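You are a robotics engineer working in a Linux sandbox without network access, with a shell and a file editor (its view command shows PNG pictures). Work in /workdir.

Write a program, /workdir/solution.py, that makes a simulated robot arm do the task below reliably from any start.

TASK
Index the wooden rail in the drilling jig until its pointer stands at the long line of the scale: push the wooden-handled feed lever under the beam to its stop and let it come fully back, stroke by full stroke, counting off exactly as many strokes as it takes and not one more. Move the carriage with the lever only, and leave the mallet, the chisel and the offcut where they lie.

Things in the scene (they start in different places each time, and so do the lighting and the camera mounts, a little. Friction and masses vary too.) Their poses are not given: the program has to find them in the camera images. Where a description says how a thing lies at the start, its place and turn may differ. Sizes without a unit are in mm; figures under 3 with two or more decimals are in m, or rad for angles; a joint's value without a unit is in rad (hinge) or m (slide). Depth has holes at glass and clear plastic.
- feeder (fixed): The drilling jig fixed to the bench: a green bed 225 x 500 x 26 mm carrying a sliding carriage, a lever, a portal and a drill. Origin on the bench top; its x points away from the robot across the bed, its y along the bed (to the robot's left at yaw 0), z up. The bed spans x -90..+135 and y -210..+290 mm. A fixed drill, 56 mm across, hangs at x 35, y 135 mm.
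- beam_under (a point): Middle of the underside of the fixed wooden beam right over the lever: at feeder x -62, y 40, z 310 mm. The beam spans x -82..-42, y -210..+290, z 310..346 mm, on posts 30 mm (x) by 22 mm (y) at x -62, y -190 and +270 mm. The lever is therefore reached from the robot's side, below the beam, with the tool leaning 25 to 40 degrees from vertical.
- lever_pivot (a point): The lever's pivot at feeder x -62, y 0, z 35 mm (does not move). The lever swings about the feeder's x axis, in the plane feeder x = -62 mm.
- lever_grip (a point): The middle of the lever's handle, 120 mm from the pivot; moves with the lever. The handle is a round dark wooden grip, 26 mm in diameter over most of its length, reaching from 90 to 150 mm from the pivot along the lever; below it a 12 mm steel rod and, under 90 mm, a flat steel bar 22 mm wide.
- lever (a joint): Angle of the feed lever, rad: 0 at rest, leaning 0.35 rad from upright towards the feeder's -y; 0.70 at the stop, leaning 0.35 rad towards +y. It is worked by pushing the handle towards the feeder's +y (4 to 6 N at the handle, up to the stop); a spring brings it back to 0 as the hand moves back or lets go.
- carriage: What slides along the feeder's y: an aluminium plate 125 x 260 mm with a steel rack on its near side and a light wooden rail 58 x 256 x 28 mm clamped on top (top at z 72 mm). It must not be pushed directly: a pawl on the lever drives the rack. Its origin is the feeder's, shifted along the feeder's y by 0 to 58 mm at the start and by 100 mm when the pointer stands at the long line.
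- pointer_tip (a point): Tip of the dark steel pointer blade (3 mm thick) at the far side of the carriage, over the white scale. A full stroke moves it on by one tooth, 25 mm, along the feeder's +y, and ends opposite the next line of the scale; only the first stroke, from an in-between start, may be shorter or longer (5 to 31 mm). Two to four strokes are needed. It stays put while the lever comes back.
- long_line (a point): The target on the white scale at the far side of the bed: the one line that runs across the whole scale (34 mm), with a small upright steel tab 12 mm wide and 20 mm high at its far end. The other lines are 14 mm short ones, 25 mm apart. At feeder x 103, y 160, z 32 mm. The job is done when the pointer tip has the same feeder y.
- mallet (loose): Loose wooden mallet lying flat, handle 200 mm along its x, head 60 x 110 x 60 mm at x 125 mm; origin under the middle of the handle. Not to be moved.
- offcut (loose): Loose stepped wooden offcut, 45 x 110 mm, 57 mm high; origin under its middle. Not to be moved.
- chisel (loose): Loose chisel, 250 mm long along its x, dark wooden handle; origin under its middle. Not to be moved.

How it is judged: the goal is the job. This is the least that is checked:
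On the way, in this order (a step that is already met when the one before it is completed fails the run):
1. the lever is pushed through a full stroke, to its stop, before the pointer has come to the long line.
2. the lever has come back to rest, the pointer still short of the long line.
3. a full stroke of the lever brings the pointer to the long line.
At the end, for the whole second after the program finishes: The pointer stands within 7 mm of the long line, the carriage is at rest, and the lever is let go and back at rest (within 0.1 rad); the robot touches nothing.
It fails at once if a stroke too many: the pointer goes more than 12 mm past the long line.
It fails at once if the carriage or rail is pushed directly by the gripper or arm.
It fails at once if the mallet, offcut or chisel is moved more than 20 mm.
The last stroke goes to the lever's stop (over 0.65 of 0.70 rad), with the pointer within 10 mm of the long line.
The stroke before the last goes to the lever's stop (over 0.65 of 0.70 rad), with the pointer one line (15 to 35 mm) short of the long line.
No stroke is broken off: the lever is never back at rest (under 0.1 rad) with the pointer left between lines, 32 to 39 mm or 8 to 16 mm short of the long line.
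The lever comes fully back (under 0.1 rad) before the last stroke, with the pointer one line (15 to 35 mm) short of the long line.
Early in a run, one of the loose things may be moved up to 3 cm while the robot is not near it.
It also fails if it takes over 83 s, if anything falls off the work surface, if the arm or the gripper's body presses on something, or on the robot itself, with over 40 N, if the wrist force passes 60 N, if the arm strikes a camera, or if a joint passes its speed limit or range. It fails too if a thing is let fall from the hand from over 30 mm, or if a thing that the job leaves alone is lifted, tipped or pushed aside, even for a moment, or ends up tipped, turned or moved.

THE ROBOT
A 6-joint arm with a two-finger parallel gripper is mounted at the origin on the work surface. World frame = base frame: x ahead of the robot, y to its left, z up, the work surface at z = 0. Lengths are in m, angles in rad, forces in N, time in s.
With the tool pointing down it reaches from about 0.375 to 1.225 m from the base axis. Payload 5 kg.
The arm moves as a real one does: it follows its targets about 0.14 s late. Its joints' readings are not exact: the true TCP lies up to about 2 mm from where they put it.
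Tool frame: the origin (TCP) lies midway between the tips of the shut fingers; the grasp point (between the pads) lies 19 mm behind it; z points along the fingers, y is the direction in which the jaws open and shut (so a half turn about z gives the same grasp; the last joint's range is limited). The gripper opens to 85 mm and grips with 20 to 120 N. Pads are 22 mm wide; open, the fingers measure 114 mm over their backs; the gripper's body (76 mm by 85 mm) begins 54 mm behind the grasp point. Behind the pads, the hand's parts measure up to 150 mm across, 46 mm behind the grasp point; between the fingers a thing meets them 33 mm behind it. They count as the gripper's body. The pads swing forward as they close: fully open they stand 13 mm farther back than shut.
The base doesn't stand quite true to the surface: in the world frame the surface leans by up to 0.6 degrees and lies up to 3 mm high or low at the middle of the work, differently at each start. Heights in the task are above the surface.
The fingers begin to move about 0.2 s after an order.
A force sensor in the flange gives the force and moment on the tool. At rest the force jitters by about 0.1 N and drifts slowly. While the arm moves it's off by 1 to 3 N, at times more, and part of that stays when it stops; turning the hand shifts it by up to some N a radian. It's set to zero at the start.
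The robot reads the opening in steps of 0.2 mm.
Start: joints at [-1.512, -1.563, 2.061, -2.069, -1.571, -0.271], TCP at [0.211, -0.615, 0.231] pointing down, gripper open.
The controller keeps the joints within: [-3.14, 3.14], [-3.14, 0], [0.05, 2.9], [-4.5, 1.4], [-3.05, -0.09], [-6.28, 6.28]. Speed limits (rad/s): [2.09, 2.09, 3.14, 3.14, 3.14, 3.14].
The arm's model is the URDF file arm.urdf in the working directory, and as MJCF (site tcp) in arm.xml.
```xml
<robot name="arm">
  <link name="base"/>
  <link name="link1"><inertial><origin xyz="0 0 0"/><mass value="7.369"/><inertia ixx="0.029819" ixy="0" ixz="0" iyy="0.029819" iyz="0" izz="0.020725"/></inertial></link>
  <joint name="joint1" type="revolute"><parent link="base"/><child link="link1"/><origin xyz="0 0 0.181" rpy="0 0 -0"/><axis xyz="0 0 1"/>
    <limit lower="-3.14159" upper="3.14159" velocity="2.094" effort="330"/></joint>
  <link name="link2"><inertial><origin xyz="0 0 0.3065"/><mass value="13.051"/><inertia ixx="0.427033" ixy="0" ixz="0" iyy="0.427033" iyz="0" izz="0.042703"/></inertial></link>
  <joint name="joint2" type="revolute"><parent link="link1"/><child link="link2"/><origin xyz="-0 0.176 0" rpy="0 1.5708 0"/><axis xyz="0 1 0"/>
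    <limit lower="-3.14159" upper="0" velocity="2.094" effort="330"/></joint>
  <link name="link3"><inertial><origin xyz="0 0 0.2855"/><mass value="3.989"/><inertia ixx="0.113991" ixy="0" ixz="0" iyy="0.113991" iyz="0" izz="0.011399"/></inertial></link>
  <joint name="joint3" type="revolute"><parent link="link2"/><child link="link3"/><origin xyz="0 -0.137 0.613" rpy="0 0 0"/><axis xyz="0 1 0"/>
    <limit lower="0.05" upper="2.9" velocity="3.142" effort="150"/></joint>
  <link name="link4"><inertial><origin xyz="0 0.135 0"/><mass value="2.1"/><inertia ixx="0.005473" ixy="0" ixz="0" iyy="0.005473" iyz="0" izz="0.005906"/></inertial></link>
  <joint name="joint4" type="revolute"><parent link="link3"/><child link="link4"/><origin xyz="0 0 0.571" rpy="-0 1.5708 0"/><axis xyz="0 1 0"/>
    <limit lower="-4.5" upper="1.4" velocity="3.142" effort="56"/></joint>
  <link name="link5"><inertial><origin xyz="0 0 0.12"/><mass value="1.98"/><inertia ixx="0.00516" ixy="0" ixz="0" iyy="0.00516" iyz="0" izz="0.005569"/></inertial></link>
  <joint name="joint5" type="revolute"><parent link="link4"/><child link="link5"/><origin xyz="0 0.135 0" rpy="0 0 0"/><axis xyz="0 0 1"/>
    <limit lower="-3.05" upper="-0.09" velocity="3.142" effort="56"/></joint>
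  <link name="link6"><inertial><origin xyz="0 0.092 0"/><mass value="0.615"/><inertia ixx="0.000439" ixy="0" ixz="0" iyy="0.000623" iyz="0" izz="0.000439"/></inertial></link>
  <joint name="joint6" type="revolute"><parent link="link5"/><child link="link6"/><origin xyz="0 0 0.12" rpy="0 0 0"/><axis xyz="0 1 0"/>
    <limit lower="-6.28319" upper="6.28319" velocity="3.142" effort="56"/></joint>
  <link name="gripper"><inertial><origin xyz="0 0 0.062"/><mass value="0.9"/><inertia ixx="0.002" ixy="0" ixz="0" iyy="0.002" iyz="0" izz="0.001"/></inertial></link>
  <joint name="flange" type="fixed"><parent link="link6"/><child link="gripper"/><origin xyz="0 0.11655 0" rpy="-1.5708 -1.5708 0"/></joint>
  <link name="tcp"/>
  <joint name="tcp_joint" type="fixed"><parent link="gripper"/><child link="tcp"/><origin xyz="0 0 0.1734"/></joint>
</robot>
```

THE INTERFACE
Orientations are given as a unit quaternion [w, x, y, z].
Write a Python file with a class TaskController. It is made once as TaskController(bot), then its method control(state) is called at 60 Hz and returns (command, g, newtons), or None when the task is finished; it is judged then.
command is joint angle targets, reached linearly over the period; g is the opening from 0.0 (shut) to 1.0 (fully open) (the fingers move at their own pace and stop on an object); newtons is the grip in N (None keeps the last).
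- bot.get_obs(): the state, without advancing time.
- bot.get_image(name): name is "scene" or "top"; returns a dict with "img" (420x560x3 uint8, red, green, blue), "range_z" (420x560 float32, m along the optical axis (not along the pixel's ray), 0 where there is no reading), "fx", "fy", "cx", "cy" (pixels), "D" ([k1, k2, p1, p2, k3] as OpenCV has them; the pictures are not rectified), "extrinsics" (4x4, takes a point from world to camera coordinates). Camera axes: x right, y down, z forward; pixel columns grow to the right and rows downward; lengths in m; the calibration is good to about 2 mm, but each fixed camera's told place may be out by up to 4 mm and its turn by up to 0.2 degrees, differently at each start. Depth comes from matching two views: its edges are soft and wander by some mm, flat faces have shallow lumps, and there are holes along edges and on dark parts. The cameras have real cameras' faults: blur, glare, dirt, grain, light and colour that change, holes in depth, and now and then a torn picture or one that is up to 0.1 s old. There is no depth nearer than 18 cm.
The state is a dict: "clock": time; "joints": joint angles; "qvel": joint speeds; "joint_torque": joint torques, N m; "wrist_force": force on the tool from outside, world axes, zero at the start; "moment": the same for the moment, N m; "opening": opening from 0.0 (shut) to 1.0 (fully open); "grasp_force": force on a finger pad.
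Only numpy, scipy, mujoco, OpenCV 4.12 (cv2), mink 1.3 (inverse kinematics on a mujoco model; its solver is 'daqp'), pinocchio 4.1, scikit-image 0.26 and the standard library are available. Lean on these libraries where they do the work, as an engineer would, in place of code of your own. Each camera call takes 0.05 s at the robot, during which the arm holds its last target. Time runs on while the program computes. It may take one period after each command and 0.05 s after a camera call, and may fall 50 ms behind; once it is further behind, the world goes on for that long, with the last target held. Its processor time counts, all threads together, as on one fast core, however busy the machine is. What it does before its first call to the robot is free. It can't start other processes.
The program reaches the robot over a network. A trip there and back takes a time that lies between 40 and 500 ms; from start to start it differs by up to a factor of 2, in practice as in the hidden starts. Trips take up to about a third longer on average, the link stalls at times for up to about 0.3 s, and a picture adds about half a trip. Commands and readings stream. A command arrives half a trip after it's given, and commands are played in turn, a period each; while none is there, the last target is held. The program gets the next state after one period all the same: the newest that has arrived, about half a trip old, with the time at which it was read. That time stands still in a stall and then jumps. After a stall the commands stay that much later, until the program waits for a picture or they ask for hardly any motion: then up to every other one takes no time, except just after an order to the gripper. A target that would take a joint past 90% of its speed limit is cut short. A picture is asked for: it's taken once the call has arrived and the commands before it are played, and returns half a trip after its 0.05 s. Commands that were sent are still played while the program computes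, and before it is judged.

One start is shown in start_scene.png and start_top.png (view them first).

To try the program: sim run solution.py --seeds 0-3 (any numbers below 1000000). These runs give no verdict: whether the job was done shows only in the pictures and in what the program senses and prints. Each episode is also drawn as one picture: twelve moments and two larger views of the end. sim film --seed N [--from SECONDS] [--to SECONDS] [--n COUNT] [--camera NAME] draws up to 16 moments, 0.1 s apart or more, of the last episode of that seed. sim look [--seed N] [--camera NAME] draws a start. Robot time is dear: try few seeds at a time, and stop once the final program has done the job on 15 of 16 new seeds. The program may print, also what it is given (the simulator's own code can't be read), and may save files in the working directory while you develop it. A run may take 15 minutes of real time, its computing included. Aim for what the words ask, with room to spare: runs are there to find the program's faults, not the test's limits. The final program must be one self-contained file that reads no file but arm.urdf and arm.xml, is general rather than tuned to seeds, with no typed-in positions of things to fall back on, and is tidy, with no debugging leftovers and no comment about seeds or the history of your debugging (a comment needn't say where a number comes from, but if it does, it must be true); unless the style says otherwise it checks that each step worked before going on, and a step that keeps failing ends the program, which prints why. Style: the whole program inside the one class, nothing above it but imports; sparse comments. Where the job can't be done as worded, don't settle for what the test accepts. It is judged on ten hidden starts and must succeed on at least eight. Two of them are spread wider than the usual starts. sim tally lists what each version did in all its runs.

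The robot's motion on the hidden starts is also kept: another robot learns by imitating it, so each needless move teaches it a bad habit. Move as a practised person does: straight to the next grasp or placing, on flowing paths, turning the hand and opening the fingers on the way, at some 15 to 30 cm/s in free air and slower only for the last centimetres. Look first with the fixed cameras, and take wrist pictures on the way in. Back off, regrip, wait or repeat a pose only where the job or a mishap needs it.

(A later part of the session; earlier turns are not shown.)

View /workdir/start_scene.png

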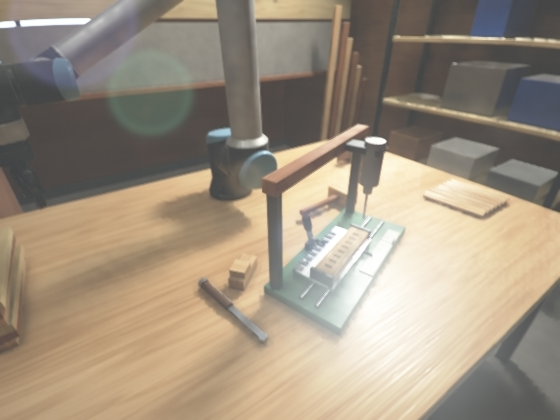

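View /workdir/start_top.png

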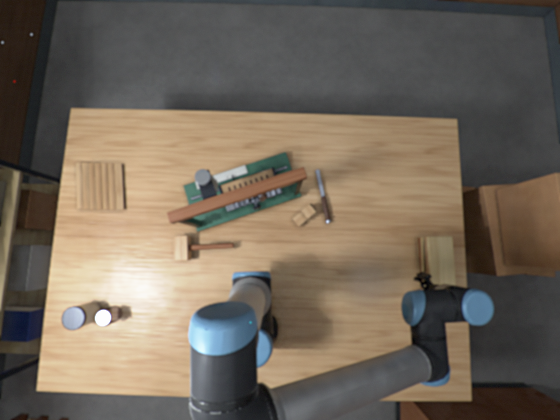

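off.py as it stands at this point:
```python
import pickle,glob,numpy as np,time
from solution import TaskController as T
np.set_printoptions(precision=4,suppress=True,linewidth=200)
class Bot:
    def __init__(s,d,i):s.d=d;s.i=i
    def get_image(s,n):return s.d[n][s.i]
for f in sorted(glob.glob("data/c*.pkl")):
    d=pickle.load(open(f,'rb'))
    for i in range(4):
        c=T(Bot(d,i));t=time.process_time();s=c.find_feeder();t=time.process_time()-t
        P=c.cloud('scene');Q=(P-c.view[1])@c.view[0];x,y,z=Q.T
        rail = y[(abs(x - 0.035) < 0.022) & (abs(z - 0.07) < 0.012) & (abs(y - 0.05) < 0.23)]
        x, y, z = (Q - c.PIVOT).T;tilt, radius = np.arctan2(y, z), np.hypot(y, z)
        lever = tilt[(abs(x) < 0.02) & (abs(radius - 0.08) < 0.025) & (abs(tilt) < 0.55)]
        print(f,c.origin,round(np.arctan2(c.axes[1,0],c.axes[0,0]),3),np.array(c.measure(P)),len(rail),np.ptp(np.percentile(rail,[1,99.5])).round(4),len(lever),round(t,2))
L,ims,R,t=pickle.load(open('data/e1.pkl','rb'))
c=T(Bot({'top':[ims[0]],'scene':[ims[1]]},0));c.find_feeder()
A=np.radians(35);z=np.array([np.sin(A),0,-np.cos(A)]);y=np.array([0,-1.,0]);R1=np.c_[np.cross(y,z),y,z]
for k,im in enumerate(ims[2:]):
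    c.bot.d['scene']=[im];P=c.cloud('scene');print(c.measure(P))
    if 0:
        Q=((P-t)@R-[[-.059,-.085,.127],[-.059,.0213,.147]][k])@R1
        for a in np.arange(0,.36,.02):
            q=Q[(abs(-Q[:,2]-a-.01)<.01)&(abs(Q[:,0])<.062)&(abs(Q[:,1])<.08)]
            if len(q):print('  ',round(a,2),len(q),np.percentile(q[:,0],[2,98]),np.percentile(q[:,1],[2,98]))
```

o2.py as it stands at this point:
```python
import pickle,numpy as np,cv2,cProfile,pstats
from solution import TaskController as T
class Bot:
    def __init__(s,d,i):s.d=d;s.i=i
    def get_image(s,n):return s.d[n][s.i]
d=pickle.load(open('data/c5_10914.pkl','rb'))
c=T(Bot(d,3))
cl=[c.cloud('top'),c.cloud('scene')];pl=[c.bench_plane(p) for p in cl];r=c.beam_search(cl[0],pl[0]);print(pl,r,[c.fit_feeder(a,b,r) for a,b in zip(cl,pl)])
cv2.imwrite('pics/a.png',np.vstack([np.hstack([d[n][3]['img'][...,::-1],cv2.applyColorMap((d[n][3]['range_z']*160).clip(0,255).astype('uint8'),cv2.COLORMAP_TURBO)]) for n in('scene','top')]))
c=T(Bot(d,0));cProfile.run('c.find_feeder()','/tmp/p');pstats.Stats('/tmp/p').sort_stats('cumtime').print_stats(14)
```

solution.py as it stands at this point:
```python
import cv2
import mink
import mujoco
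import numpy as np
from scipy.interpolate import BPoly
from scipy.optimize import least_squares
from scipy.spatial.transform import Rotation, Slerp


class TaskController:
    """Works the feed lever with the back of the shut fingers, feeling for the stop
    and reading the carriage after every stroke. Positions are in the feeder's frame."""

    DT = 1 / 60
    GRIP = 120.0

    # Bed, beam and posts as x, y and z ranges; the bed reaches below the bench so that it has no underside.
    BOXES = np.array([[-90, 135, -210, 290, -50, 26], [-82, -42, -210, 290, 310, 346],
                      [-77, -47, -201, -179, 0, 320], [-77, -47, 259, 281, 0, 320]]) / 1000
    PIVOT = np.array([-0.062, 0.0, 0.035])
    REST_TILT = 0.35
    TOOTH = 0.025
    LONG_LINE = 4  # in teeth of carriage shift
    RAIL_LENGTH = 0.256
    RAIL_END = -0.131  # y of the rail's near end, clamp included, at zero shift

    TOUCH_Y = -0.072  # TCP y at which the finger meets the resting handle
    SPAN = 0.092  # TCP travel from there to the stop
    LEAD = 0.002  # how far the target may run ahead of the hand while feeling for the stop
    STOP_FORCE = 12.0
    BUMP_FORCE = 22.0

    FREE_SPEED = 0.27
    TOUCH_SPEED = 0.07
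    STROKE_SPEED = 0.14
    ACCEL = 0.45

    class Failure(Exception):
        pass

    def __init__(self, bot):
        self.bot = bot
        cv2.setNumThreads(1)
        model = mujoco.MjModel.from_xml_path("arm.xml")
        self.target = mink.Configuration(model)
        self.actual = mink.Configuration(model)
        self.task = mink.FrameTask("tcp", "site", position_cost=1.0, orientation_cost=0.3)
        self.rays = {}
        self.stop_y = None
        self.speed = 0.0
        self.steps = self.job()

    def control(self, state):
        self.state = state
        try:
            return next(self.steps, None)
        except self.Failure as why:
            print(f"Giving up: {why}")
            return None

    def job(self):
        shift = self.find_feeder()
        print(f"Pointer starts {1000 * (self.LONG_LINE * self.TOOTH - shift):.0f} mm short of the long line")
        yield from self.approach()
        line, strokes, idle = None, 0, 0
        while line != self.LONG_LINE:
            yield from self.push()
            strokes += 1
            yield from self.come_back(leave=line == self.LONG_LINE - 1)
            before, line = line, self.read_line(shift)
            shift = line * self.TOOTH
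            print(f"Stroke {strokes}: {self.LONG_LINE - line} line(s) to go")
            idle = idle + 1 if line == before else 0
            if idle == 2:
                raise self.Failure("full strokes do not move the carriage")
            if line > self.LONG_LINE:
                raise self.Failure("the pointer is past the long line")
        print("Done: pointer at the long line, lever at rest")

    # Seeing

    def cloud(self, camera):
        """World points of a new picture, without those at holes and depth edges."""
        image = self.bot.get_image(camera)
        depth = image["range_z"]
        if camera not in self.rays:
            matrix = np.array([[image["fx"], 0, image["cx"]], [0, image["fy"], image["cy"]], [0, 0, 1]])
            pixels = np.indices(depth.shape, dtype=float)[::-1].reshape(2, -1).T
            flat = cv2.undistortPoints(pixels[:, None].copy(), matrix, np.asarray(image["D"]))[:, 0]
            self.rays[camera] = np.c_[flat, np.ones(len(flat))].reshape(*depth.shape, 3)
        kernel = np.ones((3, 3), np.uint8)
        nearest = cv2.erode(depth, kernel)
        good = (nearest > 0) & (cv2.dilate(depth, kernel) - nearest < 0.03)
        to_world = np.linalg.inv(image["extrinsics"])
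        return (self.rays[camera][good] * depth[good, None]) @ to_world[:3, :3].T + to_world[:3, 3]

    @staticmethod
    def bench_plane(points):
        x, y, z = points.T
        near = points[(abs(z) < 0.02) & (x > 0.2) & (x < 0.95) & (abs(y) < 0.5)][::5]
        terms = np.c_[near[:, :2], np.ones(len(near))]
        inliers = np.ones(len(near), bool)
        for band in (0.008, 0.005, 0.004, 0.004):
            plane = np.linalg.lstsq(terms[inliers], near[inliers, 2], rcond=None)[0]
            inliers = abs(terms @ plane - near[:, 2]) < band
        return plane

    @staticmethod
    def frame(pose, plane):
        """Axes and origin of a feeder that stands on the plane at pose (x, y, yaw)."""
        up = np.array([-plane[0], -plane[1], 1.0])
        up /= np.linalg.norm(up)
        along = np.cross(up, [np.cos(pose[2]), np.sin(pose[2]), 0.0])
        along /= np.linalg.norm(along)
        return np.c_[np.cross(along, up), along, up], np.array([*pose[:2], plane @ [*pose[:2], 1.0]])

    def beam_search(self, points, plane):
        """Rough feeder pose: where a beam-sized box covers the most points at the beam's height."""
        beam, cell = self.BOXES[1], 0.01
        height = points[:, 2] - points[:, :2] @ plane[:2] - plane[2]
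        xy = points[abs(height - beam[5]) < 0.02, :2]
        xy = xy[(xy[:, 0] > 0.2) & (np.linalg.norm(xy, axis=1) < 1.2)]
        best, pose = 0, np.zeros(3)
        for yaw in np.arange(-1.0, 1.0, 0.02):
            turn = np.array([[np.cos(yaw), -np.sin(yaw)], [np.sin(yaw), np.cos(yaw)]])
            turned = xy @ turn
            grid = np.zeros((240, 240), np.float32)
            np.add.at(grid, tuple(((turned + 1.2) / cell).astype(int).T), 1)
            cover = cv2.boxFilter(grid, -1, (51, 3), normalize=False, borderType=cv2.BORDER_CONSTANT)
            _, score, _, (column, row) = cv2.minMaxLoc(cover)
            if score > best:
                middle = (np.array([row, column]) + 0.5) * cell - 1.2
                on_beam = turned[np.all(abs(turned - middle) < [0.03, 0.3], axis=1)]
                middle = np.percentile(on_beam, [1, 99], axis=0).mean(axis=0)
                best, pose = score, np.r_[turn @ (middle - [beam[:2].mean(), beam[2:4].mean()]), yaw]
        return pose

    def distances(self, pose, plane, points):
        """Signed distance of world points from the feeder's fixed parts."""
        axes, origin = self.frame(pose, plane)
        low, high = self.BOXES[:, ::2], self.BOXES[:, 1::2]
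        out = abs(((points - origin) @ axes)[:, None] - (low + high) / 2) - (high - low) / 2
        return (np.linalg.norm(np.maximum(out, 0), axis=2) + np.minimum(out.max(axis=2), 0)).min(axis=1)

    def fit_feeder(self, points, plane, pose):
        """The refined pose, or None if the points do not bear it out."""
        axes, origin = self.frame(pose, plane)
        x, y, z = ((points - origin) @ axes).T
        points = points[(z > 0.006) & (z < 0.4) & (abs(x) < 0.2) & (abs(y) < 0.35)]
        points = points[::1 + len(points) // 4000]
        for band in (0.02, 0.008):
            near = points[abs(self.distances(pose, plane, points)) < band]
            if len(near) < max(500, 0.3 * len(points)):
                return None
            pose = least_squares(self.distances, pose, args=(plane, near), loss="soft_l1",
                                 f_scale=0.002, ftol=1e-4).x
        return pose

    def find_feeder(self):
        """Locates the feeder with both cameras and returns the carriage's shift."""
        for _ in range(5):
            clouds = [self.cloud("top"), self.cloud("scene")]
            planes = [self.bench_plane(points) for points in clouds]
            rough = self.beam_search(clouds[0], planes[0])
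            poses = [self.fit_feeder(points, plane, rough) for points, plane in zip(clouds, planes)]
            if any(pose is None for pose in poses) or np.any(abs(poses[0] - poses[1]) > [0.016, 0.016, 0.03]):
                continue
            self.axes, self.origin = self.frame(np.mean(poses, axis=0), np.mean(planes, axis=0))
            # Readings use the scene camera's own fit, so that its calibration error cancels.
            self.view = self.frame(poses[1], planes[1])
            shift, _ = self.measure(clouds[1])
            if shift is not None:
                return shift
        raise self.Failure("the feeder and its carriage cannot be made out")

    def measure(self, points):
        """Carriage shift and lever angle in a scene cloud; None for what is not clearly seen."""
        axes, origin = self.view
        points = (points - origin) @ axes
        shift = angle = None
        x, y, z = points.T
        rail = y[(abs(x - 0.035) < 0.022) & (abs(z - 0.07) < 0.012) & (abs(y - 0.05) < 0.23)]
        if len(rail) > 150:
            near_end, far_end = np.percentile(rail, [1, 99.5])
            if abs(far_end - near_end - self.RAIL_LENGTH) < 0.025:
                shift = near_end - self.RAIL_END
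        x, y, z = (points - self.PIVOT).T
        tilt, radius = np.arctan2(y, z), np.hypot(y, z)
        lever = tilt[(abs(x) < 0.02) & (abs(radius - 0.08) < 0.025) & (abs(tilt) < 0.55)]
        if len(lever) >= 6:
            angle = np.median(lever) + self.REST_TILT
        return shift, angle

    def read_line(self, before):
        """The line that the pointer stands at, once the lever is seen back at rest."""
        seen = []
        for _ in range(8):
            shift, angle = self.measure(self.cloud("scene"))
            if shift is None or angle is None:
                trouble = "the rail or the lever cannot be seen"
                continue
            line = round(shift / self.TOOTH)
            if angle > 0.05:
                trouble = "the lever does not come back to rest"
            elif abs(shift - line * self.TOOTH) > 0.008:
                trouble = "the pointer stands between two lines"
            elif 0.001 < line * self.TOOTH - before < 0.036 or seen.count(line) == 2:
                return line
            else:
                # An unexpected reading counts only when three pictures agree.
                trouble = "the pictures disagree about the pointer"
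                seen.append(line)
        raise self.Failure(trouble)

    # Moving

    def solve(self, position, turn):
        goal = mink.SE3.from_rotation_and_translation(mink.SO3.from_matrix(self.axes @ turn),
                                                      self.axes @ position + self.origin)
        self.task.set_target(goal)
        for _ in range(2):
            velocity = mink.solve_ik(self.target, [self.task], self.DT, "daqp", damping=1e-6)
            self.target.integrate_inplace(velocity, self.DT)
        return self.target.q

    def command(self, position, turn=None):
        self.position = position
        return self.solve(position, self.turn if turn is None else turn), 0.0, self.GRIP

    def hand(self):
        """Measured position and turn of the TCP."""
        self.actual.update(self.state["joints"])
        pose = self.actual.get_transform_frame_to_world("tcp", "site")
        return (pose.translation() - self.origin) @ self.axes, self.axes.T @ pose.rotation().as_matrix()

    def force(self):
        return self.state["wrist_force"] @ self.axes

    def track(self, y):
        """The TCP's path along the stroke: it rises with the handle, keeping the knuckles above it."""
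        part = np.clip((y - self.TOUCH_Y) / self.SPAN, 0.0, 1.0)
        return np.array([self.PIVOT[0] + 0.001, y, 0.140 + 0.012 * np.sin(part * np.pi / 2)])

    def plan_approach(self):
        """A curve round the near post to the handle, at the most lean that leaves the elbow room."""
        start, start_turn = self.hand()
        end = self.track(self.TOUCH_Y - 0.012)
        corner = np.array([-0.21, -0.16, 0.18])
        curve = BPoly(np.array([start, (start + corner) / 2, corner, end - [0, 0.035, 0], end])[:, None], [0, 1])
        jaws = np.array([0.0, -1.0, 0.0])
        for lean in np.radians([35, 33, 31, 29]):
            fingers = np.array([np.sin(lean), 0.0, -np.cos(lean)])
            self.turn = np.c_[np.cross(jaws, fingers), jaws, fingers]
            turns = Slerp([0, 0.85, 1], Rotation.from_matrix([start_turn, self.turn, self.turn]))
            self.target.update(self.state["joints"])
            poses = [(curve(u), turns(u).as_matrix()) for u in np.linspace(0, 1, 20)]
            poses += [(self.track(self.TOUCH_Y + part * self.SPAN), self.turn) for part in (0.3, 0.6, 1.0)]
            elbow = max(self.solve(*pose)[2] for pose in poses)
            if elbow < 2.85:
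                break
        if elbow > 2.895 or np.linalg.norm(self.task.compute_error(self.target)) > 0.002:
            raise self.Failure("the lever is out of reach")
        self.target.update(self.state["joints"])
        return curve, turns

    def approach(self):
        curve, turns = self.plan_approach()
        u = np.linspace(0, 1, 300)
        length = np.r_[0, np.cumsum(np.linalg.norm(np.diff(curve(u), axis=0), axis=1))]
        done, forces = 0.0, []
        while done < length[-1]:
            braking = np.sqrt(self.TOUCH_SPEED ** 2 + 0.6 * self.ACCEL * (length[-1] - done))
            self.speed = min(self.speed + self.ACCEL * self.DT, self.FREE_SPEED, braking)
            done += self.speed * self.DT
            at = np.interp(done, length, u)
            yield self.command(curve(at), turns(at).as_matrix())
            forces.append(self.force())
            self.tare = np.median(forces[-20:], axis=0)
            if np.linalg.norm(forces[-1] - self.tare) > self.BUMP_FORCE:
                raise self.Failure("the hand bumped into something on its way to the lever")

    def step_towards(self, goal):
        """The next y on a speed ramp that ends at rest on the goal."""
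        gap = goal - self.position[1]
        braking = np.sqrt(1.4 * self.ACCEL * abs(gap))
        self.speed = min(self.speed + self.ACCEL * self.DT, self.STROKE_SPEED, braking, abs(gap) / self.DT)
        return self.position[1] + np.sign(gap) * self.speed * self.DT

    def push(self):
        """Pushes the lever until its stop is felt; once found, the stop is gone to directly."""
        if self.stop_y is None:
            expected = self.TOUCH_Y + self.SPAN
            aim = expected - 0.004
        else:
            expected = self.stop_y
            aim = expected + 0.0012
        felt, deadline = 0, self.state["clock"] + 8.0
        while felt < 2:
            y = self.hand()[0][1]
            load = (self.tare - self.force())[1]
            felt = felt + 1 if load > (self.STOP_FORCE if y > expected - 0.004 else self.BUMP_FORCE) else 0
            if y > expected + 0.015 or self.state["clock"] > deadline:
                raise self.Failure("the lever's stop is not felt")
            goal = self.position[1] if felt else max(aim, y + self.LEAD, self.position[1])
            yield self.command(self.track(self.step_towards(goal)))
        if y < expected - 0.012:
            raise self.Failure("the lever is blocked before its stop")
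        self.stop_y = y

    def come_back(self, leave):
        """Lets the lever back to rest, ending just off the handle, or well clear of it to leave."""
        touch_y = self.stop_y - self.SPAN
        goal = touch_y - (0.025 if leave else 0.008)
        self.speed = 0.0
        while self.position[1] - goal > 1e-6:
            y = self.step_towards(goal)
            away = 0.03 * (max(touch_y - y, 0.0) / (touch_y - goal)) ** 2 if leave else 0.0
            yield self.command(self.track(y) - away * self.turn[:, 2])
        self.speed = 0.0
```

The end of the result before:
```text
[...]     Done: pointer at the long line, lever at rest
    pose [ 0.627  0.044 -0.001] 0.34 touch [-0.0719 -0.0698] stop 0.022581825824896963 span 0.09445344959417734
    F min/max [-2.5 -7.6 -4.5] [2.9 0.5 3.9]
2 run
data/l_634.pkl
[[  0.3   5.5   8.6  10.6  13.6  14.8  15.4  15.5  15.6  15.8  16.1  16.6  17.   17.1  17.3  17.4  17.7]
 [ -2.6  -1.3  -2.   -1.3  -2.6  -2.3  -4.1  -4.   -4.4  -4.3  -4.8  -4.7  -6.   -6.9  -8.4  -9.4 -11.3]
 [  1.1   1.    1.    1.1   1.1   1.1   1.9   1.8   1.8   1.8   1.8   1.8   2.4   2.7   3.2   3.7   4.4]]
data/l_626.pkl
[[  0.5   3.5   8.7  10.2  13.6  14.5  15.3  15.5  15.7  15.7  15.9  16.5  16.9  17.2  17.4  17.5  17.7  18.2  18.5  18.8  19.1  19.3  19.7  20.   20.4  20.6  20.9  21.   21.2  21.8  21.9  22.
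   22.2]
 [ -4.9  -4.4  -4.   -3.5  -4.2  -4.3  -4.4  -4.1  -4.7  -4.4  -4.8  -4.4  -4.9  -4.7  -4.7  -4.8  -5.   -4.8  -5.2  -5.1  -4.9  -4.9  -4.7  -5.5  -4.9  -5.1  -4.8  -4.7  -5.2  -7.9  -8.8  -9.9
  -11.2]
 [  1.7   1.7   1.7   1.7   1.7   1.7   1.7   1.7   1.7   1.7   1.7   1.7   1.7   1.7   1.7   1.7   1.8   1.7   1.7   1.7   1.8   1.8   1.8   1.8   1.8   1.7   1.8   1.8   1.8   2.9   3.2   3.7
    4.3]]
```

```bash
cd /workdir; python3 - <<'E'
s=open('solution.py').read()
def rep(a,b):
    global s
    assert s.count(a)==1,a
    s=s.replace(a,b)
rep('"""World points of a new picture, without those at holes and depth edges."""','"""World points of a new picture, and which of them lie away from holes and depth edges."""')
rep("        good = (nearest > 0) & (cv2.dilate(depth, kernel) - nearest < 0.03)\n","        smooth = (nearest > 0) & (cv2.dilate(depth, kernel) - nearest < 0.03)\n        valid = depth > 0\n")
rep("        return (self.rays[camera][good] * depth[good, None]) @ to_world[:3, :3].T + to_world[:3, 3]","        points = (self.rays[camera][valid] * depth[valid, None]) @ to_world[:3, :3].T + to_world[:3, 3]\n        return points, smooth[valid]")
rep('''            clouds = [self.cloud("top"), self.cloud("scene")]
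''','''            top, scene = self.cloud("top"), self.cloud("scene")
            clouds = [points[smooth] for points, smooth in (top, scene)]
''')
rep("self.measure(clouds[1])","self.measure(*scene)")
rep("def measure(self, points):","def measure(self, points, smooth):")
rep("        x, y, z = points.T\n        rail","        x, y, z = points[smooth].T\n        rail")
rep("        x, y, z = (points - self.PIVOT).T\n","        # The lever is so thin that its edge points are needed too.\n        x, y, z = (points - self.PIVOT).T\n")
rep('self.measure(self.cloud("scene"))','self.measure(*self.cloud("scene"))')
open('solution.py','w').write(s)
E
sed 's/^        if len(lever) >= 6:/        print(len(lever),end=" ")\n&/' solution.py > dbg.py; cat > off.py <<'E'
import pickle,glob,numpy as np
from dbg import TaskController as T
class Bot:
    def __init__(s,d,i):s.d=d;s.i=i
    def get_image(s,n):return s.d[n][s.i]
for f in sorted(glob.glob("data/c*.pkl")):
    d=pickle.load(open(f,'rb'));c=T(Bot(d,0));c.find_feeder()
    for i in range(4):c.bot.i=i;print(np.round(c.measure(*c.cloud('scene')),3),end=' ')
    print()
L,ims,R,t=pickle.load(open('data/e1.pkl','rb'))
c=T(Bot({'top':[ims[0]],'scene':[ims[1]]},0));c.find_feeder()
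for im in ims[2:]:c.bot.d['scene']=[im];print(np.round(c.measure(*c.cloud('scene')),3))
E
OPENBLAS_NUM_THREADS=1 python3 off.py
```

```text
52 52 [ 0.01  -0.058] 55 [ 0.01  -0.044] 49 [ 0.011 -0.069] 54 [ 0.011 -0.04 ] 
63 63 [ 0.035 -0.034] 68 [ 0.035 -0.061] 66 [ 0.035 -0.053] 69 [ 0.035 -0.05 ] 
68 68 [ 0.042 -0.046] 60 [ 0.041 -0.062] 55 [ 0.042 -0.063] 70 [ 0.042 -0.052] 
64 64 [ 0.048 -0.012] 71 [ 0.048 -0.024] 68 [ 0.048 -0.007] 65 [ 0.047 -0.024] 
80 80 [ 0.034 -0.042] 67 [ 0.034 -0.042] 74 [ 0.034 -0.026] 76 [ 0.034 -0.04 ] 
59 59 [ 0.004 -0.026] 56 [ 0.005 -0.028] 53 [ 0.003 -0.042] 54 [ 0.004 -0.026] 
64 67 [ 0.048 -0.001]
69 [0.052 0.651]
68 [ 0.052 -0.01 ]
65 [0.076 0.666]
67 [ 0.075 -0.015]
```

```bash
cd /workdir; sim run solution.py --seeds 200-215 | grep -v -e drawn -e printed | sed 's/peaks (.*): //' | tr -s ' \n' ' ' | sed 's/seed /\nseed /g; s/ line(s) to go//g'; echo; python3 -c "
import cv2,glob,numpy as np
o=[]
for s in range(200,216):
    i=cv2.imread(glob.glob('pics/film_*_%d.png'%s)[0])[675:,600:][170:390,190:470];i=cv2.resize(i,None,fx=2,fy=2,interpolation=cv2.INTER_CUBIC);cv2.putText(i,str(s),(5,25),0,.8,(255,255,255),2);o.append(i)
cv2.imwrite('pics/a.png',np.vstack([np.hstack(o[k:k+4]) for k in range(0,16,4)]))"; cat solution.py; sim tally
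```

View /workdir/pics/a.png

```text

seed 200: ran (15.35 s, 0.88 s of it while the program computed) {'wrist_N': 18.6, 'joint_speed': 0.24} Pointer starts 68 mm short of the long line Stroke 1: 2 Stroke 2: 1 Stroke 3: 0 Done: pointer at the long line, lever at rest 
seed 201: ran (14.33 s, 1.31 s of it while the program computed) {'wrist_N': 18.68, 'joint_speed': 0.19} Pointer starts 60 mm short of the long line Stroke 1: 2 Stroke 2: 1 Stroke 3: 0 Done: pointer at the long line, lever at rest 
seed 202: ran (17.32 s, 1.16 s of it while the program computed) {'wrist_N': 19.77, 'joint_speed': 0.19} Pointer starts 81 mm short of the long line Stroke 1: 3 Stroke 2: 2 Stroke 3: 1 Stroke 4: 0 Done: pointer at the long line, lever at rest 
seed 203: ran (17.76 s, 1.12 s of it while the program computed) {'wrist_N': 19.87, 'joint_speed': 0.18} Pointer starts 81 mm short of the long line Stroke 1: 3 Stroke 2: 2 Stroke 3: 1 Stroke 4: 0 Done: pointer at the long line, lever at rest 
seed 204: ran (16.82 s, 0.14 s of it while the program computed) {'wrist_N': 19.2, 'joint_speed': 0.29} Pointer starts 100 mm short of the long line Stroke 1: 3 Stroke 2: 2 Stroke 3: 1 Stroke 4: 0 Done: pointer at the long line, lever at rest 
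seed 205: ran (17.48 s, 0.49 s of it while the program computed) {'wrist_N': 16.82, 'joint_speed': 0.17} Pointer starts 76 mm short of the long line Stroke 1: 3 Stroke 2: 2 Stroke 3: 1 Stroke 4: 0 Done: pointer at the long line, lever at rest 
seed 206: ran (11.12 s, 0.74 s of it while the program computed) {'wrist_N': 18.96, 'joint_speed': 0.2} Pointer starts 48 mm short of the long line Stroke 1: 1 Stroke 2: 0 Done: pointer at the long line, lever at rest 
seed 207: ran (13.46 s, 0.33 s of it while the program computed) {'wrist_N': 18.22, 'joint_speed': 0.19} Pointer starts 53 mm short of the long line Stroke 1: 2 Stroke 2: 1 Stroke 3: 0 Done: pointer at the long line, lever at rest 
seed 208: ran (11.49 s, 0.23 s of it while the program computed) {'wrist_N': 19.28, 'joint_speed': 0.19} Pointer starts 48 mm short of the long line Stroke 1: 1 Stroke 2: 0 Done: pointer at the long line, lever at rest 
seed 209: ran (17.28 s, 0.33 s of it while the program computed) {'wrist_N': 16.7, 'joint_speed': 0.17} Pointer starts 91 mm short of the long line Stroke 1: 3 Stroke 2: 2 Stroke 3: 1 Stroke 4: 0 Done: pointer at the long line, lever at rest 
seed 210: ran (16.84 s, 0.25 s of it while the program computed) {'wrist_N': 19.17, 'joint_speed': 0.18} Pointer starts 99 mm short of the long line Stroke 1: 3 Stroke 2: 2 Stroke 3: 1 Stroke 4: 0 Done: pointer at the long line, lever at rest 
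seed 211: ran (16.3 s, 0.57 s of it while the program computed) {'wrist_N': 17.16, 'joint_speed': 0.19} Pointer starts 81 mm short of the long line Stroke 1: 3 Stroke 2: 2 Stroke 3: 1 Stroke 4: 0 Done: pointer at the long line, lever at rest 
seed 212: ran (17.02 s, 0.38 s of it while the program computed) {'wrist_N': 17.22, 'joint_speed': 0.2} Pointer starts 91 mm short of the long line Stroke 1: 3 Stroke 2: 2 Stroke 3: 1 Stroke 4: 0 Done: pointer at the long line, lever at rest 
seed 213: ran (16.43 s, 0.5 s of it while the program computed) {'wrist_N': 17.15, 'joint_speed': 0.23} Pointer starts 87 mm short of the long line Stroke 1: 3 Stroke 2: 2 Stroke 3: 1 Stroke 4: 0 Done: pointer at the long line, lever at rest 
seed 214: ran (14.67 s, 0.47 s of it while the program computed) {'wrist_N': 17.65, 'joint_speed': 0.22} Pointer starts 72 mm short of the long line Stroke 1: 2 Stroke 2: 1 Stroke 3: 0 Done: pointer at the long line, lever at rest 
seed 215: ran (14.12 s, 0.67 s of it while the program computed) {'wrist_N': 17.12, 'joint_speed': 0.22} Pointer starts 70 mm short of the long line Stroke 1: 2 Stroke 2: 1 Stroke 3: 0 Done: pointer at the long line, lever at rest 16 run 
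import cv2
import mink
import mujoco
import numpy as np
from scipy.interpolate import BPoly
from scipy.optimize import least_squares
from scipy.spatial.transform import Rotation, Slerp


class TaskController:
    """Works the feed lever with the back of the shut fingers, feeling for the stop
    and reading the carriage after every stroke. Positions are in the feeder's frame."""

    DT = 1 / 60
    GRIP = 120.0

    # Bed, beam and posts as x, y and z ranges; the bed reaches below the bench so that it has no underside.
    BOXES = np.array([[-90, 135, -210, 290, -50, 26], [-82, -42, -210, 290, 310, 346],
                      [-77, -47, -201, -179, 0, 320], [-77, -47, 259, 281, 0, 320]]) / 1000
    PIVOT = np.array([-0.062, 0.0, 0.035])
    REST_TILT = 0.35
    TOOTH = 0.025
    LONG_LINE = 4  # in teeth of carriage shift
    RAIL_LENGTH = 0.256
    RAIL_END = -0.131  # y of the rail's near end, clamp included, at zero shift

    TOUCH_Y = -0.072  # TCP y at which the finger meets the resting handle
    SPAN = 0.092  # TCP travel from there to the stop
    LEAD = 0.002  # how far the target may run ahead of the hand while feeling for the stop
    STOP_FORCE = 12.0
    BUMP_FORCE = 22.0

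    FREE_SPEED = 0.27
    TOUCH_SPEED = 0.07
    STROKE_SPEED = 0.14
    ACCEL = 0.45

    class Failure(Exception):
        pass

    def __init__(self, bot):
        self.bot = bot
        cv2.setNumThreads(1)
        model = mujoco.MjModel.from_xml_path("arm.xml")
        self.target = mink.Configuration(model)
        self.actual = mink.Configuration(model)
        self.task = mink.FrameTask("tcp", "site", position_cost=1.0, orientation_cost=0.3)
        self.rays = {}
        self.stop_y = None
        self.speed = 0.0
        self.steps = self.job()

    def control(self, state):
        self.state = state
        try:
            return next(self.steps, None)
        except self.Failure as why:
            print(f"Giving up: {why}")
            return None

    def job(self):
        shift = self.find_feeder()
        print(f"Pointer starts {1000 * (self.LONG_LINE * self.TOOTH - shift):.0f} mm short of the long line")
        yield from self.approach()
        line, strokes, idle = None, 0, 0
        while line != self.LONG_LINE:
            yield from self.push()
            strokes += 1
            yield from self.come_back(leave=line == self.LONG_LINE - 1)
            before, line = line, self.read_line(shift)
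            shift = line * self.TOOTH
            print(f"Stroke {strokes}: {self.LONG_LINE - line} line(s) to go")
            idle = idle + 1 if line == before else 0
            if idle == 2:
                raise self.Failure("full strokes do not move the carriage")
            if line > self.LONG_LINE:
                raise self.Failure("the pointer is past the long line")
        print("Done: pointer at the long line, lever at rest")

    # Seeing

    def cloud(self, camera):
        """World points of a new picture, and which of them lie away from holes and depth edges."""
        image = self.bot.get_image(camera)
        depth = image["range_z"]
        if camera not in self.rays:
            matrix = np.array([[image["fx"], 0, image["cx"]], [0, image["fy"], image["cy"]], [0, 0, 1]])
            pixels = np.indices(depth.shape, dtype=float)[::-1].reshape(2, -1).T
            flat = cv2.undistortPoints(pixels[:, None].copy(), matrix, np.asarray(image["D"]))[:, 0]
            self.rays[camera] = np.c_[flat, np.ones(len(flat))].reshape(*depth.shape, 3)
        kernel = np.ones((3, 3), np.uint8)
        nearest = cv2.erode(depth, kernel)
        smooth = (nearest > 0) & (cv2.dilate(depth, kernel) - nearest < 0.03)
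        valid = depth > 0
        to_world = np.linalg.inv(image["extrinsics"])
        points = (self.rays[camera][valid] * depth[valid, None]) @ to_world[:3, :3].T + to_world[:3, 3]
        return points, smooth[valid]

    @staticmethod
    def bench_plane(points):
        x, y, z = points.T
        near = points[(abs(z) < 0.02) & (x > 0.2) & (x < 0.95) & (abs(y) < 0.5)][::5]
        terms = np.c_[near[:, :2], np.ones(len(near))]
        inliers = np.ones(len(near), bool)
        for band in (0.008, 0.005, 0.004, 0.004):
            plane = np.linalg.lstsq(terms[inliers], near[inliers, 2], rcond=None)[0]
            inliers = abs(terms @ plane - near[:, 2]) < band
        return plane

    @staticmethod
    def frame(pose, plane):
        """Axes and origin of a feeder that stands on the plane at pose (x, y, yaw)."""
        up = np.array([-plane[0], -plane[1], 1.0])
        up /= np.linalg.norm(up)
        along = np.cross(up, [np.cos(pose[2]), np.sin(pose[2]), 0.0])
        along /= np.linalg.norm(along)
        return np.c_[np.cross(along, up), along, up], np.array([*pose[:2], plane @ [*pose[:2], 1.0]])

    def beam_search(self, points, plane):
        """Rough feeder pose: where a beam-sized box covers the most points at the beam's height."""
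        beam, cell = self.BOXES[1], 0.01
        height = points[:, 2] - points[:, :2] @ plane[:2] - plane[2]
        xy = points[abs(height - beam[5]) < 0.02, :2]
        xy = xy[(xy[:, 0] > 0.2) & (np.linalg.norm(xy, axis=1) < 1.2)]
        best, pose = 0, np.zeros(3)
        for yaw in np.arange(-1.0, 1.0, 0.02):
            turn = np.array([[np.cos(yaw), -np.sin(yaw)], [np.sin(yaw), np.cos(yaw)]])
            turned = xy @ turn
            grid = np.zeros((240, 240), np.float32)
            np.add.at(grid, tuple(((turned + 1.2) / cell).astype(int).T), 1)
            cover = cv2.boxFilter(grid, -1, (51, 3), normalize=False, borderType=cv2.BORDER_CONSTANT)
            _, score, _, (column, row) = cv2.minMaxLoc(cover)
            if score > best:
                middle = (np.array([row, column]) + 0.5) * cell - 1.2
                on_beam = turned[np.all(abs(turned - middle) < [0.03, 0.3], axis=1)]
                middle = np.percentile(on_beam, [1, 99], axis=0).mean(axis=0)
                best, pose = score, np.r_[turn @ (middle - [beam[:2].mean(), beam[2:4].mean()]), yaw]
        return pose

    def distances(self, pose, plane, points):
        """Signed distance of world points from the feeder's fixed parts."""
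        axes, origin = self.frame(pose, plane)
        low, high = self.BOXES[:, ::2], self.BOXES[:, 1::2]
        out = abs(((points - origin) @ axes)[:, None] - (low + high) / 2) - (high - low) / 2
        return (np.linalg.norm(np.maximum(out, 0), axis=2) + np.minimum(out.max(axis=2), 0)).min(axis=1)

    def fit_feeder(self, points, plane, pose):
        """The refined pose, or None if the points do not bear it out."""
        axes, origin = self.frame(pose, plane)
        x, y, z = ((points - origin) @ axes).T
        points = points[(z > 0.006) & (z < 0.4) & (abs(x) < 0.2) & (abs(y) < 0.35)]
        points = points[::1 + len(points) // 4000]
        for band in (0.02, 0.008):
            near = points[abs(self.distances(pose, plane, points)) < band]
            if len(near) < max(500, 0.3 * len(points)):
                return None
            pose = least_squares(self.distances, pose, args=(plane, near), loss="soft_l1",
                                 f_scale=0.002, ftol=1e-4).x
        return pose

    def find_feeder(self):
        """Locates the feeder with both cameras and returns the carriage's shift."""
        for _ in range(5):
            top, scene = self.cloud("top"), self.cloud("scene")
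            clouds = [points[smooth] for points, smooth in (top, scene)]
            planes = [self.bench_plane(points) for points in clouds]
            rough = self.beam_search(clouds[0], planes[0])
            poses = [self.fit_feeder(points, plane, rough) for points, plane in zip(clouds, planes)]
            if any(pose is None for pose in poses) or np.any(abs(poses[0] - poses[1]) > [0.016, 0.016, 0.03]):
                continue
            self.axes, self.origin = self.frame(np.mean(poses, axis=0), np.mean(planes, axis=0))
            # Readings use the scene camera's own fit, so that its calibration error cancels.
            self.view = self.frame(poses[1], planes[1])
            shift, _ = self.measure(*scene)
            if shift is not None:
                return shift
        raise self.Failure("the feeder and its carriage cannot be made out")

    def measure(self, points, smooth):
        """Carriage shift and lever angle in a scene cloud; None for what is not clearly seen."""
        axes, origin = self.view
        points = (points - origin) @ axes
        shift = angle = None
        x, y, z = points[smooth].T
        rail = y[(abs(x - 0.035) < 0.022) & (abs(z - 0.07) < 0.012) & (abs(y - 0.05) < 0.23)]
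        if len(rail) > 150:
            near_end, far_end = np.percentile(rail, [1, 99.5])
            if abs(far_end - near_end - self.RAIL_LENGTH) < 0.025:
                shift = near_end - self.RAIL_END
        # The lever is so thin that its edge points are needed too.
        x, y, z = (points - self.PIVOT).T
        tilt, radius = np.arctan2(y, z), np.hypot(y, z)
        lever = tilt[(abs(x) < 0.02) & (abs(radius - 0.08) < 0.025) & (abs(tilt) < 0.55)]
        if len(lever) >= 6:
            angle = np.median(lever) + self.REST_TILT
        return shift, angle

    def read_line(self, before):
        """The line that the pointer stands at, once the lever is seen back at rest."""
        seen = []
        for _ in range(8):
            shift, angle = self.measure(*self.cloud("scene"))
            if shift is None or angle is None:
                trouble = "the rail or the lever cannot be seen"
                continue
            line = round(shift / self.TOOTH)
            if angle > 0.05:
                trouble = "the lever does not come back to rest"
            elif abs(shift - line * self.TOOTH) > 0.008:
                trouble = "the pointer stands between two lines"
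            elif 0.001 < line * self.TOOTH - before < 0.036 or seen.count(line) == 2:
                return line
            else:
                # An unexpected reading counts only when three pictures agree.
                trouble = "the pictures disagree about the pointer"
                seen.append(line)
        raise self.Failure(trouble)

    # Moving

    def solve(self, position, turn):
        goal = mink.SE3.from_rotation_and_translation(mink.SO3.from_matrix(self.axes @ turn),
                                                      self.axes @ position + self.origin)
        self.task.set_target(goal)
        for _ in range(2):
            velocity = mink.solve_ik(self.target, [self.task], self.DT, "daqp", damping=1e-6)
            self.target.integrate_inplace(velocity, self.DT)
        return self.target.q

    def command(self, position, turn=None):
        self.position = position
        return self.solve(position, self.turn if turn is None else turn), 0.0, self.GRIP

    def hand(self):
        """Measured position and turn of the TCP."""
        self.actual.update(self.state["joints"])
        pose = self.actual.get_transform_frame_to_world("tcp", "site")
        return (pose.translation() - self.origin) @ self.axes, self.axes.T @ pose.rotation().as_matrix()

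    def force(self):
        return self.state["wrist_force"] @ self.axes

    def track(self, y):
        """The TCP's path along the stroke: it rises with the handle, keeping the knuckles above it."""
        part = np.clip((y - self.TOUCH_Y) / self.SPAN, 0.0, 1.0)
        return np.array([self.PIVOT[0] + 0.001, y, 0.140 + 0.012 * np.sin(part * np.pi / 2)])

    def plan_approach(self):
        """A curve round the near post to the handle, at the most lean that leaves the elbow room."""
        start, start_turn = self.hand()
        end = self.track(self.TOUCH_Y - 0.012)
        corner = np.array([-0.21, -0.16, 0.18])
        curve = BPoly(np.array([start, (start + corner) / 2, corner, end - [0, 0.035, 0], end])[:, None], [0, 1])
        jaws = np.array([0.0, -1.0, 0.0])
        for lean in np.radians([35, 33, 31, 29]):
            fingers = np.array([np.sin(lean), 0.0, -np.cos(lean)])
            self.turn = np.c_[np.cross(jaws, fingers), jaws, fingers]
            turns = Slerp([0, 0.85, 1], Rotation.from_matrix([start_turn, self.turn, self.turn]))
            self.target.update(self.state["joints"])
            poses = [(curve(u), turns(u).as_matrix()) for u in np.linspace(0, 1, 20)]
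            poses += [(self.track(self.TOUCH_Y + part * self.SPAN), self.turn) for part in (0.3, 0.6, 1.0)]
            elbow = max(self.solve(*pose)[2] for pose in poses)
            if elbow < 2.85:
                break
        if elbow > 2.895 or np.linalg.norm(self.task.compute_error(self.target)) > 0.002:
            raise self.Failure("the lever is out of reach")
        self.target.update(self.state["joints"])
        return curve, turns

    def approach(self):
        curve, turns = self.plan_approach()
        u = np.linspace(0, 1, 300)
        length = np.r_[0, np.cumsum(np.linalg.norm(np.diff(curve(u), axis=0), axis=1))]
        done, forces = 0.0, []
        while done < length[-1]:
            braking = np.sqrt(self.TOUCH_SPEED ** 2 + 0.6 * self.ACCEL * (length[-1] - done))
            self.speed = min(self.speed + self.ACCEL * self.DT, self.FREE_SPEED, braking)
            done += self.speed * self.DT
            at = np.interp(done, length, u)
            yield self.command(curve(at), turns(at).as_matrix())
            forces.append(self.force())
            self.tare = np.median(forces[-20:], axis=0)
            if np.linalg.norm(forces[-1] - self.tare) > self.BUMP_FORCE:
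                raise self.Failure("the hand bumped into something on its way to the lever")

    def step_towards(self, goal):
        """The next y on a speed ramp that ends at rest on the goal."""
        gap = goal - self.position[1]
        braking = np.sqrt(1.4 * self.ACCEL * abs(gap))
        self.speed = min(self.speed + self.ACCEL * self.DT, self.STROKE_SPEED, braking, abs(gap) / self.DT)
        return self.position[1] + np.sign(gap) * self.speed * self.DT

    def push(self):
        """Pushes the lever until its stop is felt; once found, the stop is gone to directly."""
        if self.stop_y is None:
            expected = self.TOUCH_Y + self.SPAN
            aim = expected - 0.004
        else:
            expected = self.stop_y
            aim = expected + 0.0012
        felt, deadline = 0, self.state["clock"] + 8.0
        while felt < 2:
            y = self.hand()[0][1]
            load = (self.tare - self.force())[1]
            felt = felt + 1 if load > (self.STOP_FORCE if y > expected - 0.004 else self.BUMP_FORCE) else 0
            if y > expected + 0.015 or self.state["clock"] > deadline:
                raise self.Failure("the lever's stop is not felt")
            goal = self.position[1] if felt else max(aim, y + self.LEAD, self.position[1])
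            yield self.command(self.track(self.step_towards(goal)))
        if y < expected - 0.012:
            raise self.Failure("the lever is blocked before its stop")
        self.stop_y = y

    def come_back(self, leave):
        """Lets the lever back to rest, ending just off the handle, or well clear of it to leave."""
        touch_y = self.stop_y - self.SPAN
        goal = touch_y - (0.025 if leave else 0.008)
        self.speed = 0.0
        while self.position[1] - goal > 1e-6:
            y = self.step_towards(goal)
            away = 0.03 * (max(touch_y - y, 0.0) / (touch_y - goal)) ** 2 if leave else 0.0
            yield self.command(self.track(y) - away * self.turn[:, 2])
        self.speed = 0.0
version 1, cap.py: 6 runs, on seeds 0-5; peak wrist force 0 N, highest fall 0 mm, largest shift of a thing to be left alone 0 mm
version 2, exp1.py: 1 runs, on seeds 0; peak wrist force 34 N, highest fall 0 mm, largest shift of a thing to be left alone 0 mm
version 3, dev.py: 4 runs, on seeds 0-3; peak wrist force 28 N, highest fall 0 mm, largest shift of a thing to be left alone 0 mm
version 4, dev.py: 6 runs, on seeds 1,4-8; peak wrist force 18 N, highest fall 0 mm, largest shift of a thing to be left alone 0 mm
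version 5, solution.py: 16 runs, on seeds 100-115; peak wrist force 21 N, highest fall 0 mm, largest shift of a thing to be left alone 0 mm
version 6, dev.py: 2 runs, on seeds 103,115; peak wrist force 19 N, highest fall 0 mm, largest shift of a thing to be left alone 0 mm
version 7, solution.py as it stands: 16 runs, on seeds 200-215; peak wrist force 20 N, highest fall 0 mm, largest shift of a thing to be left alone 0 mm
```

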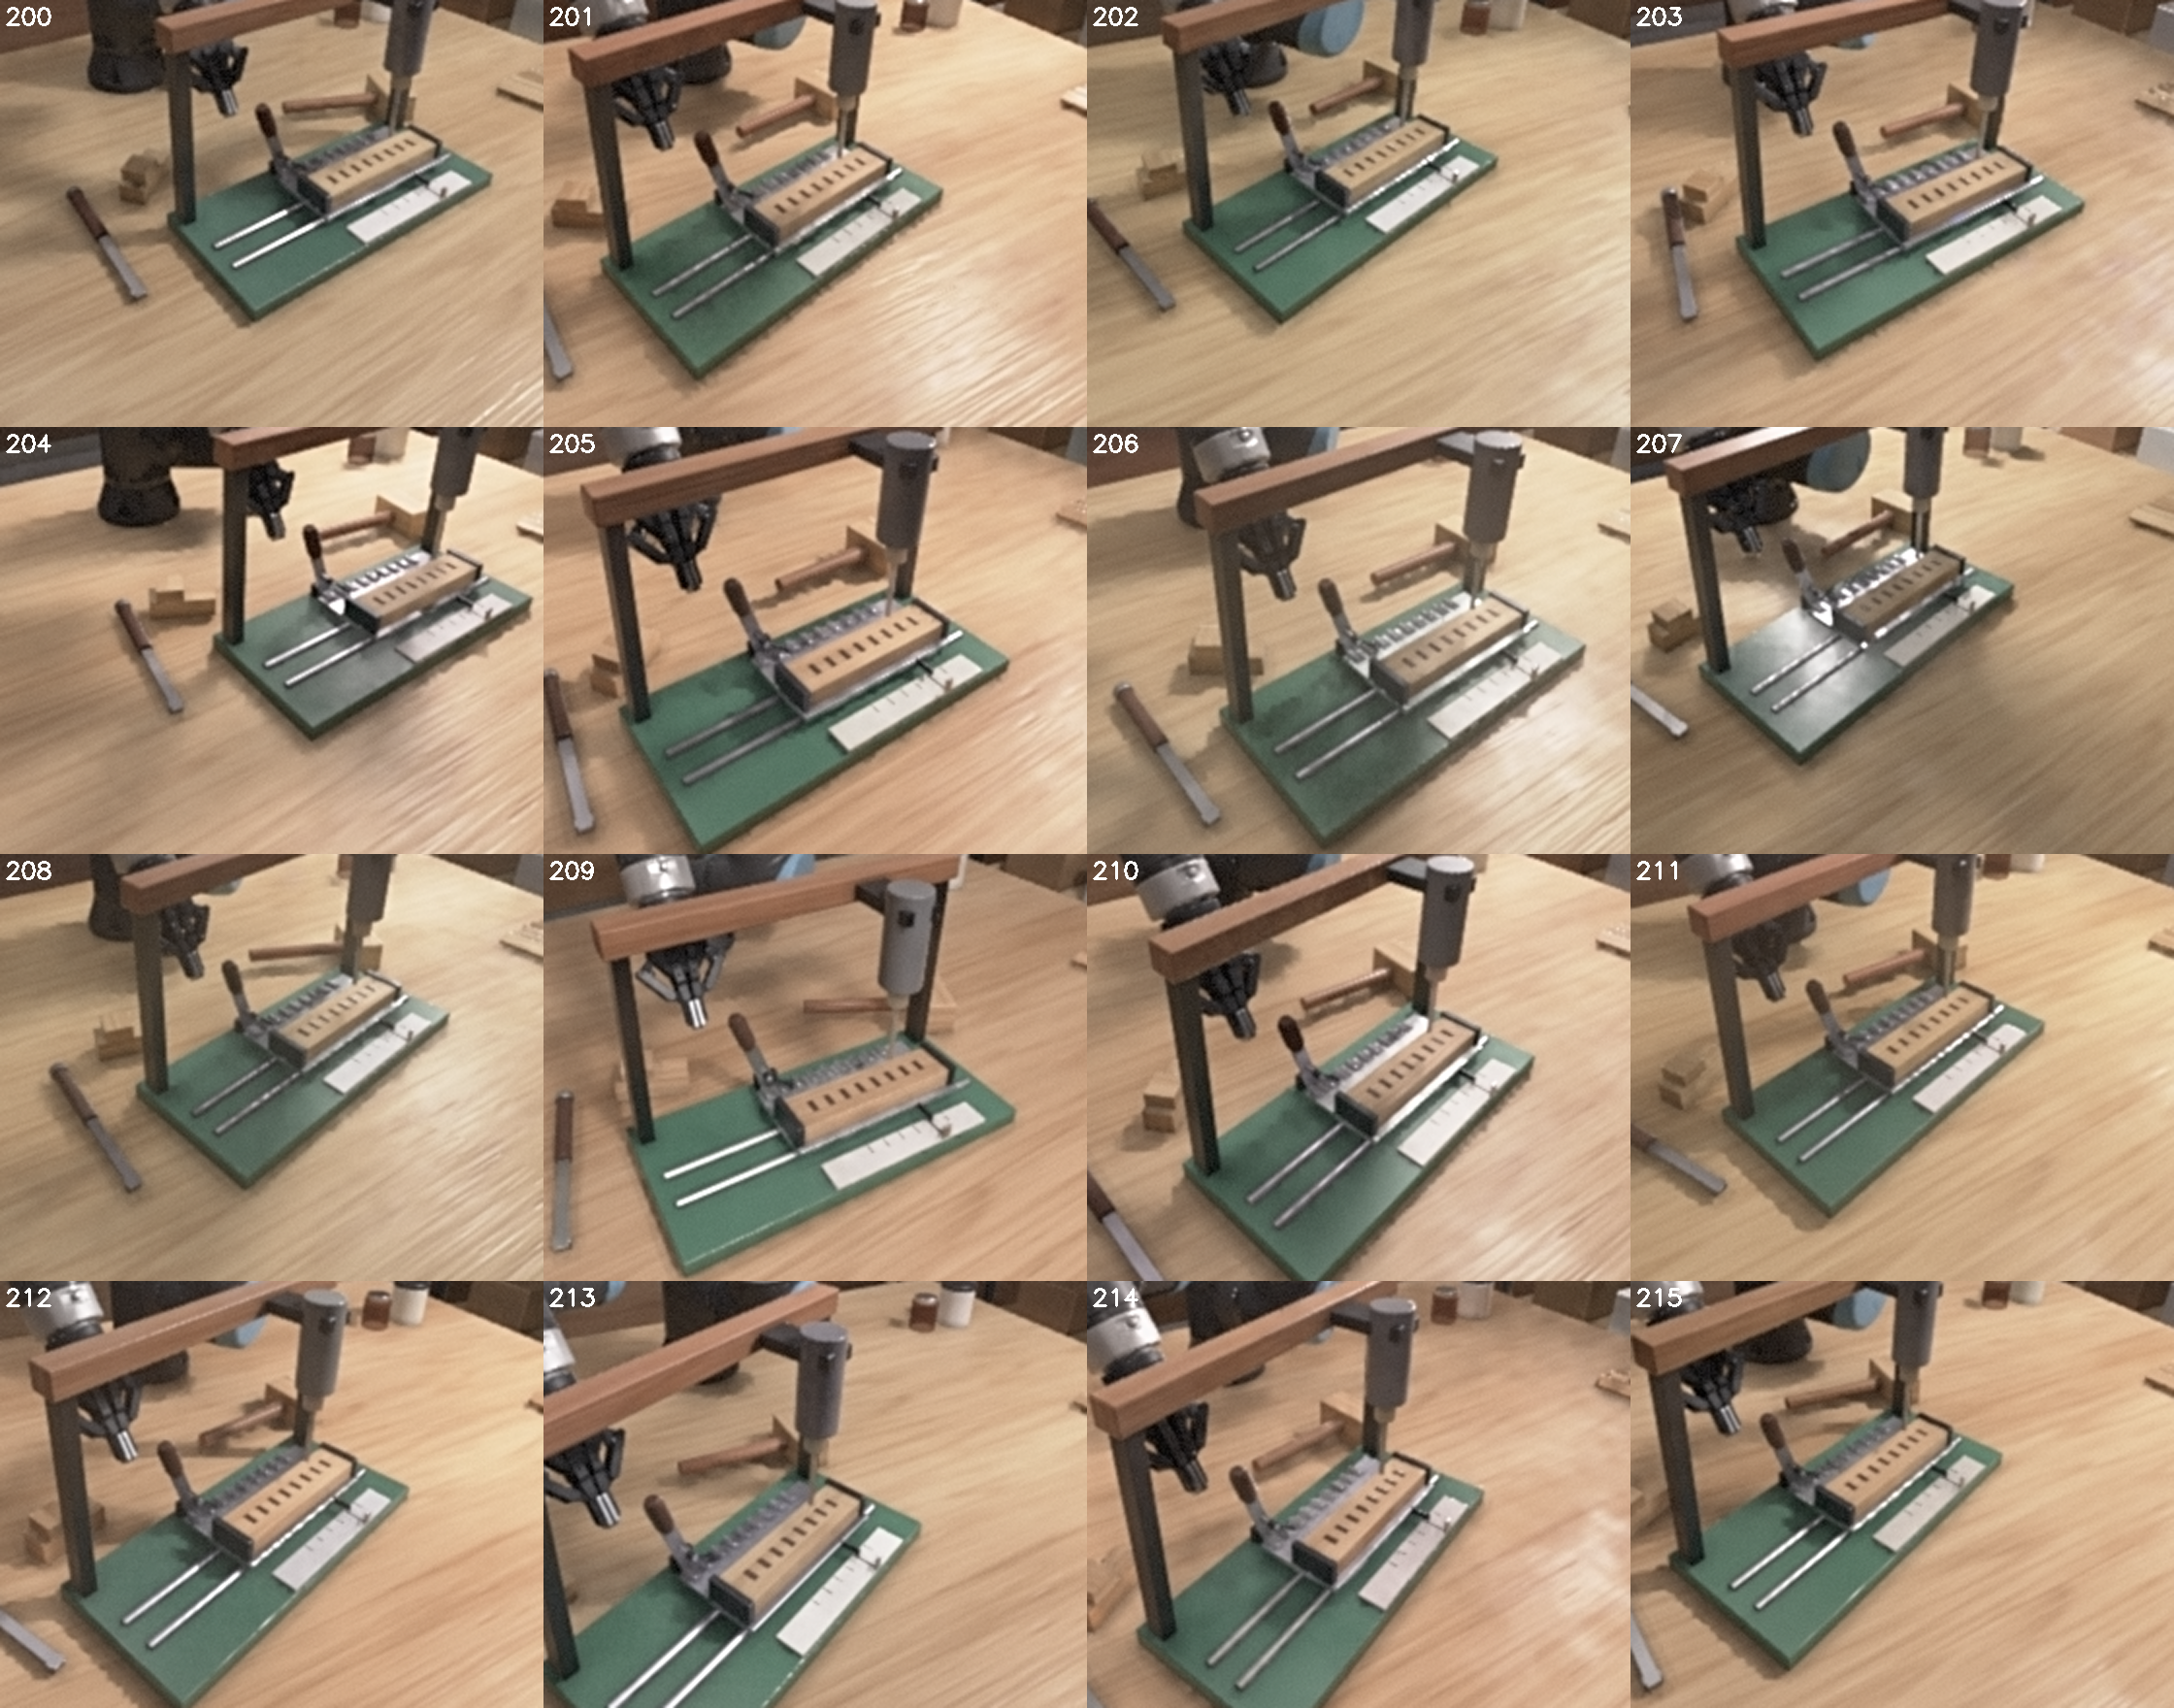

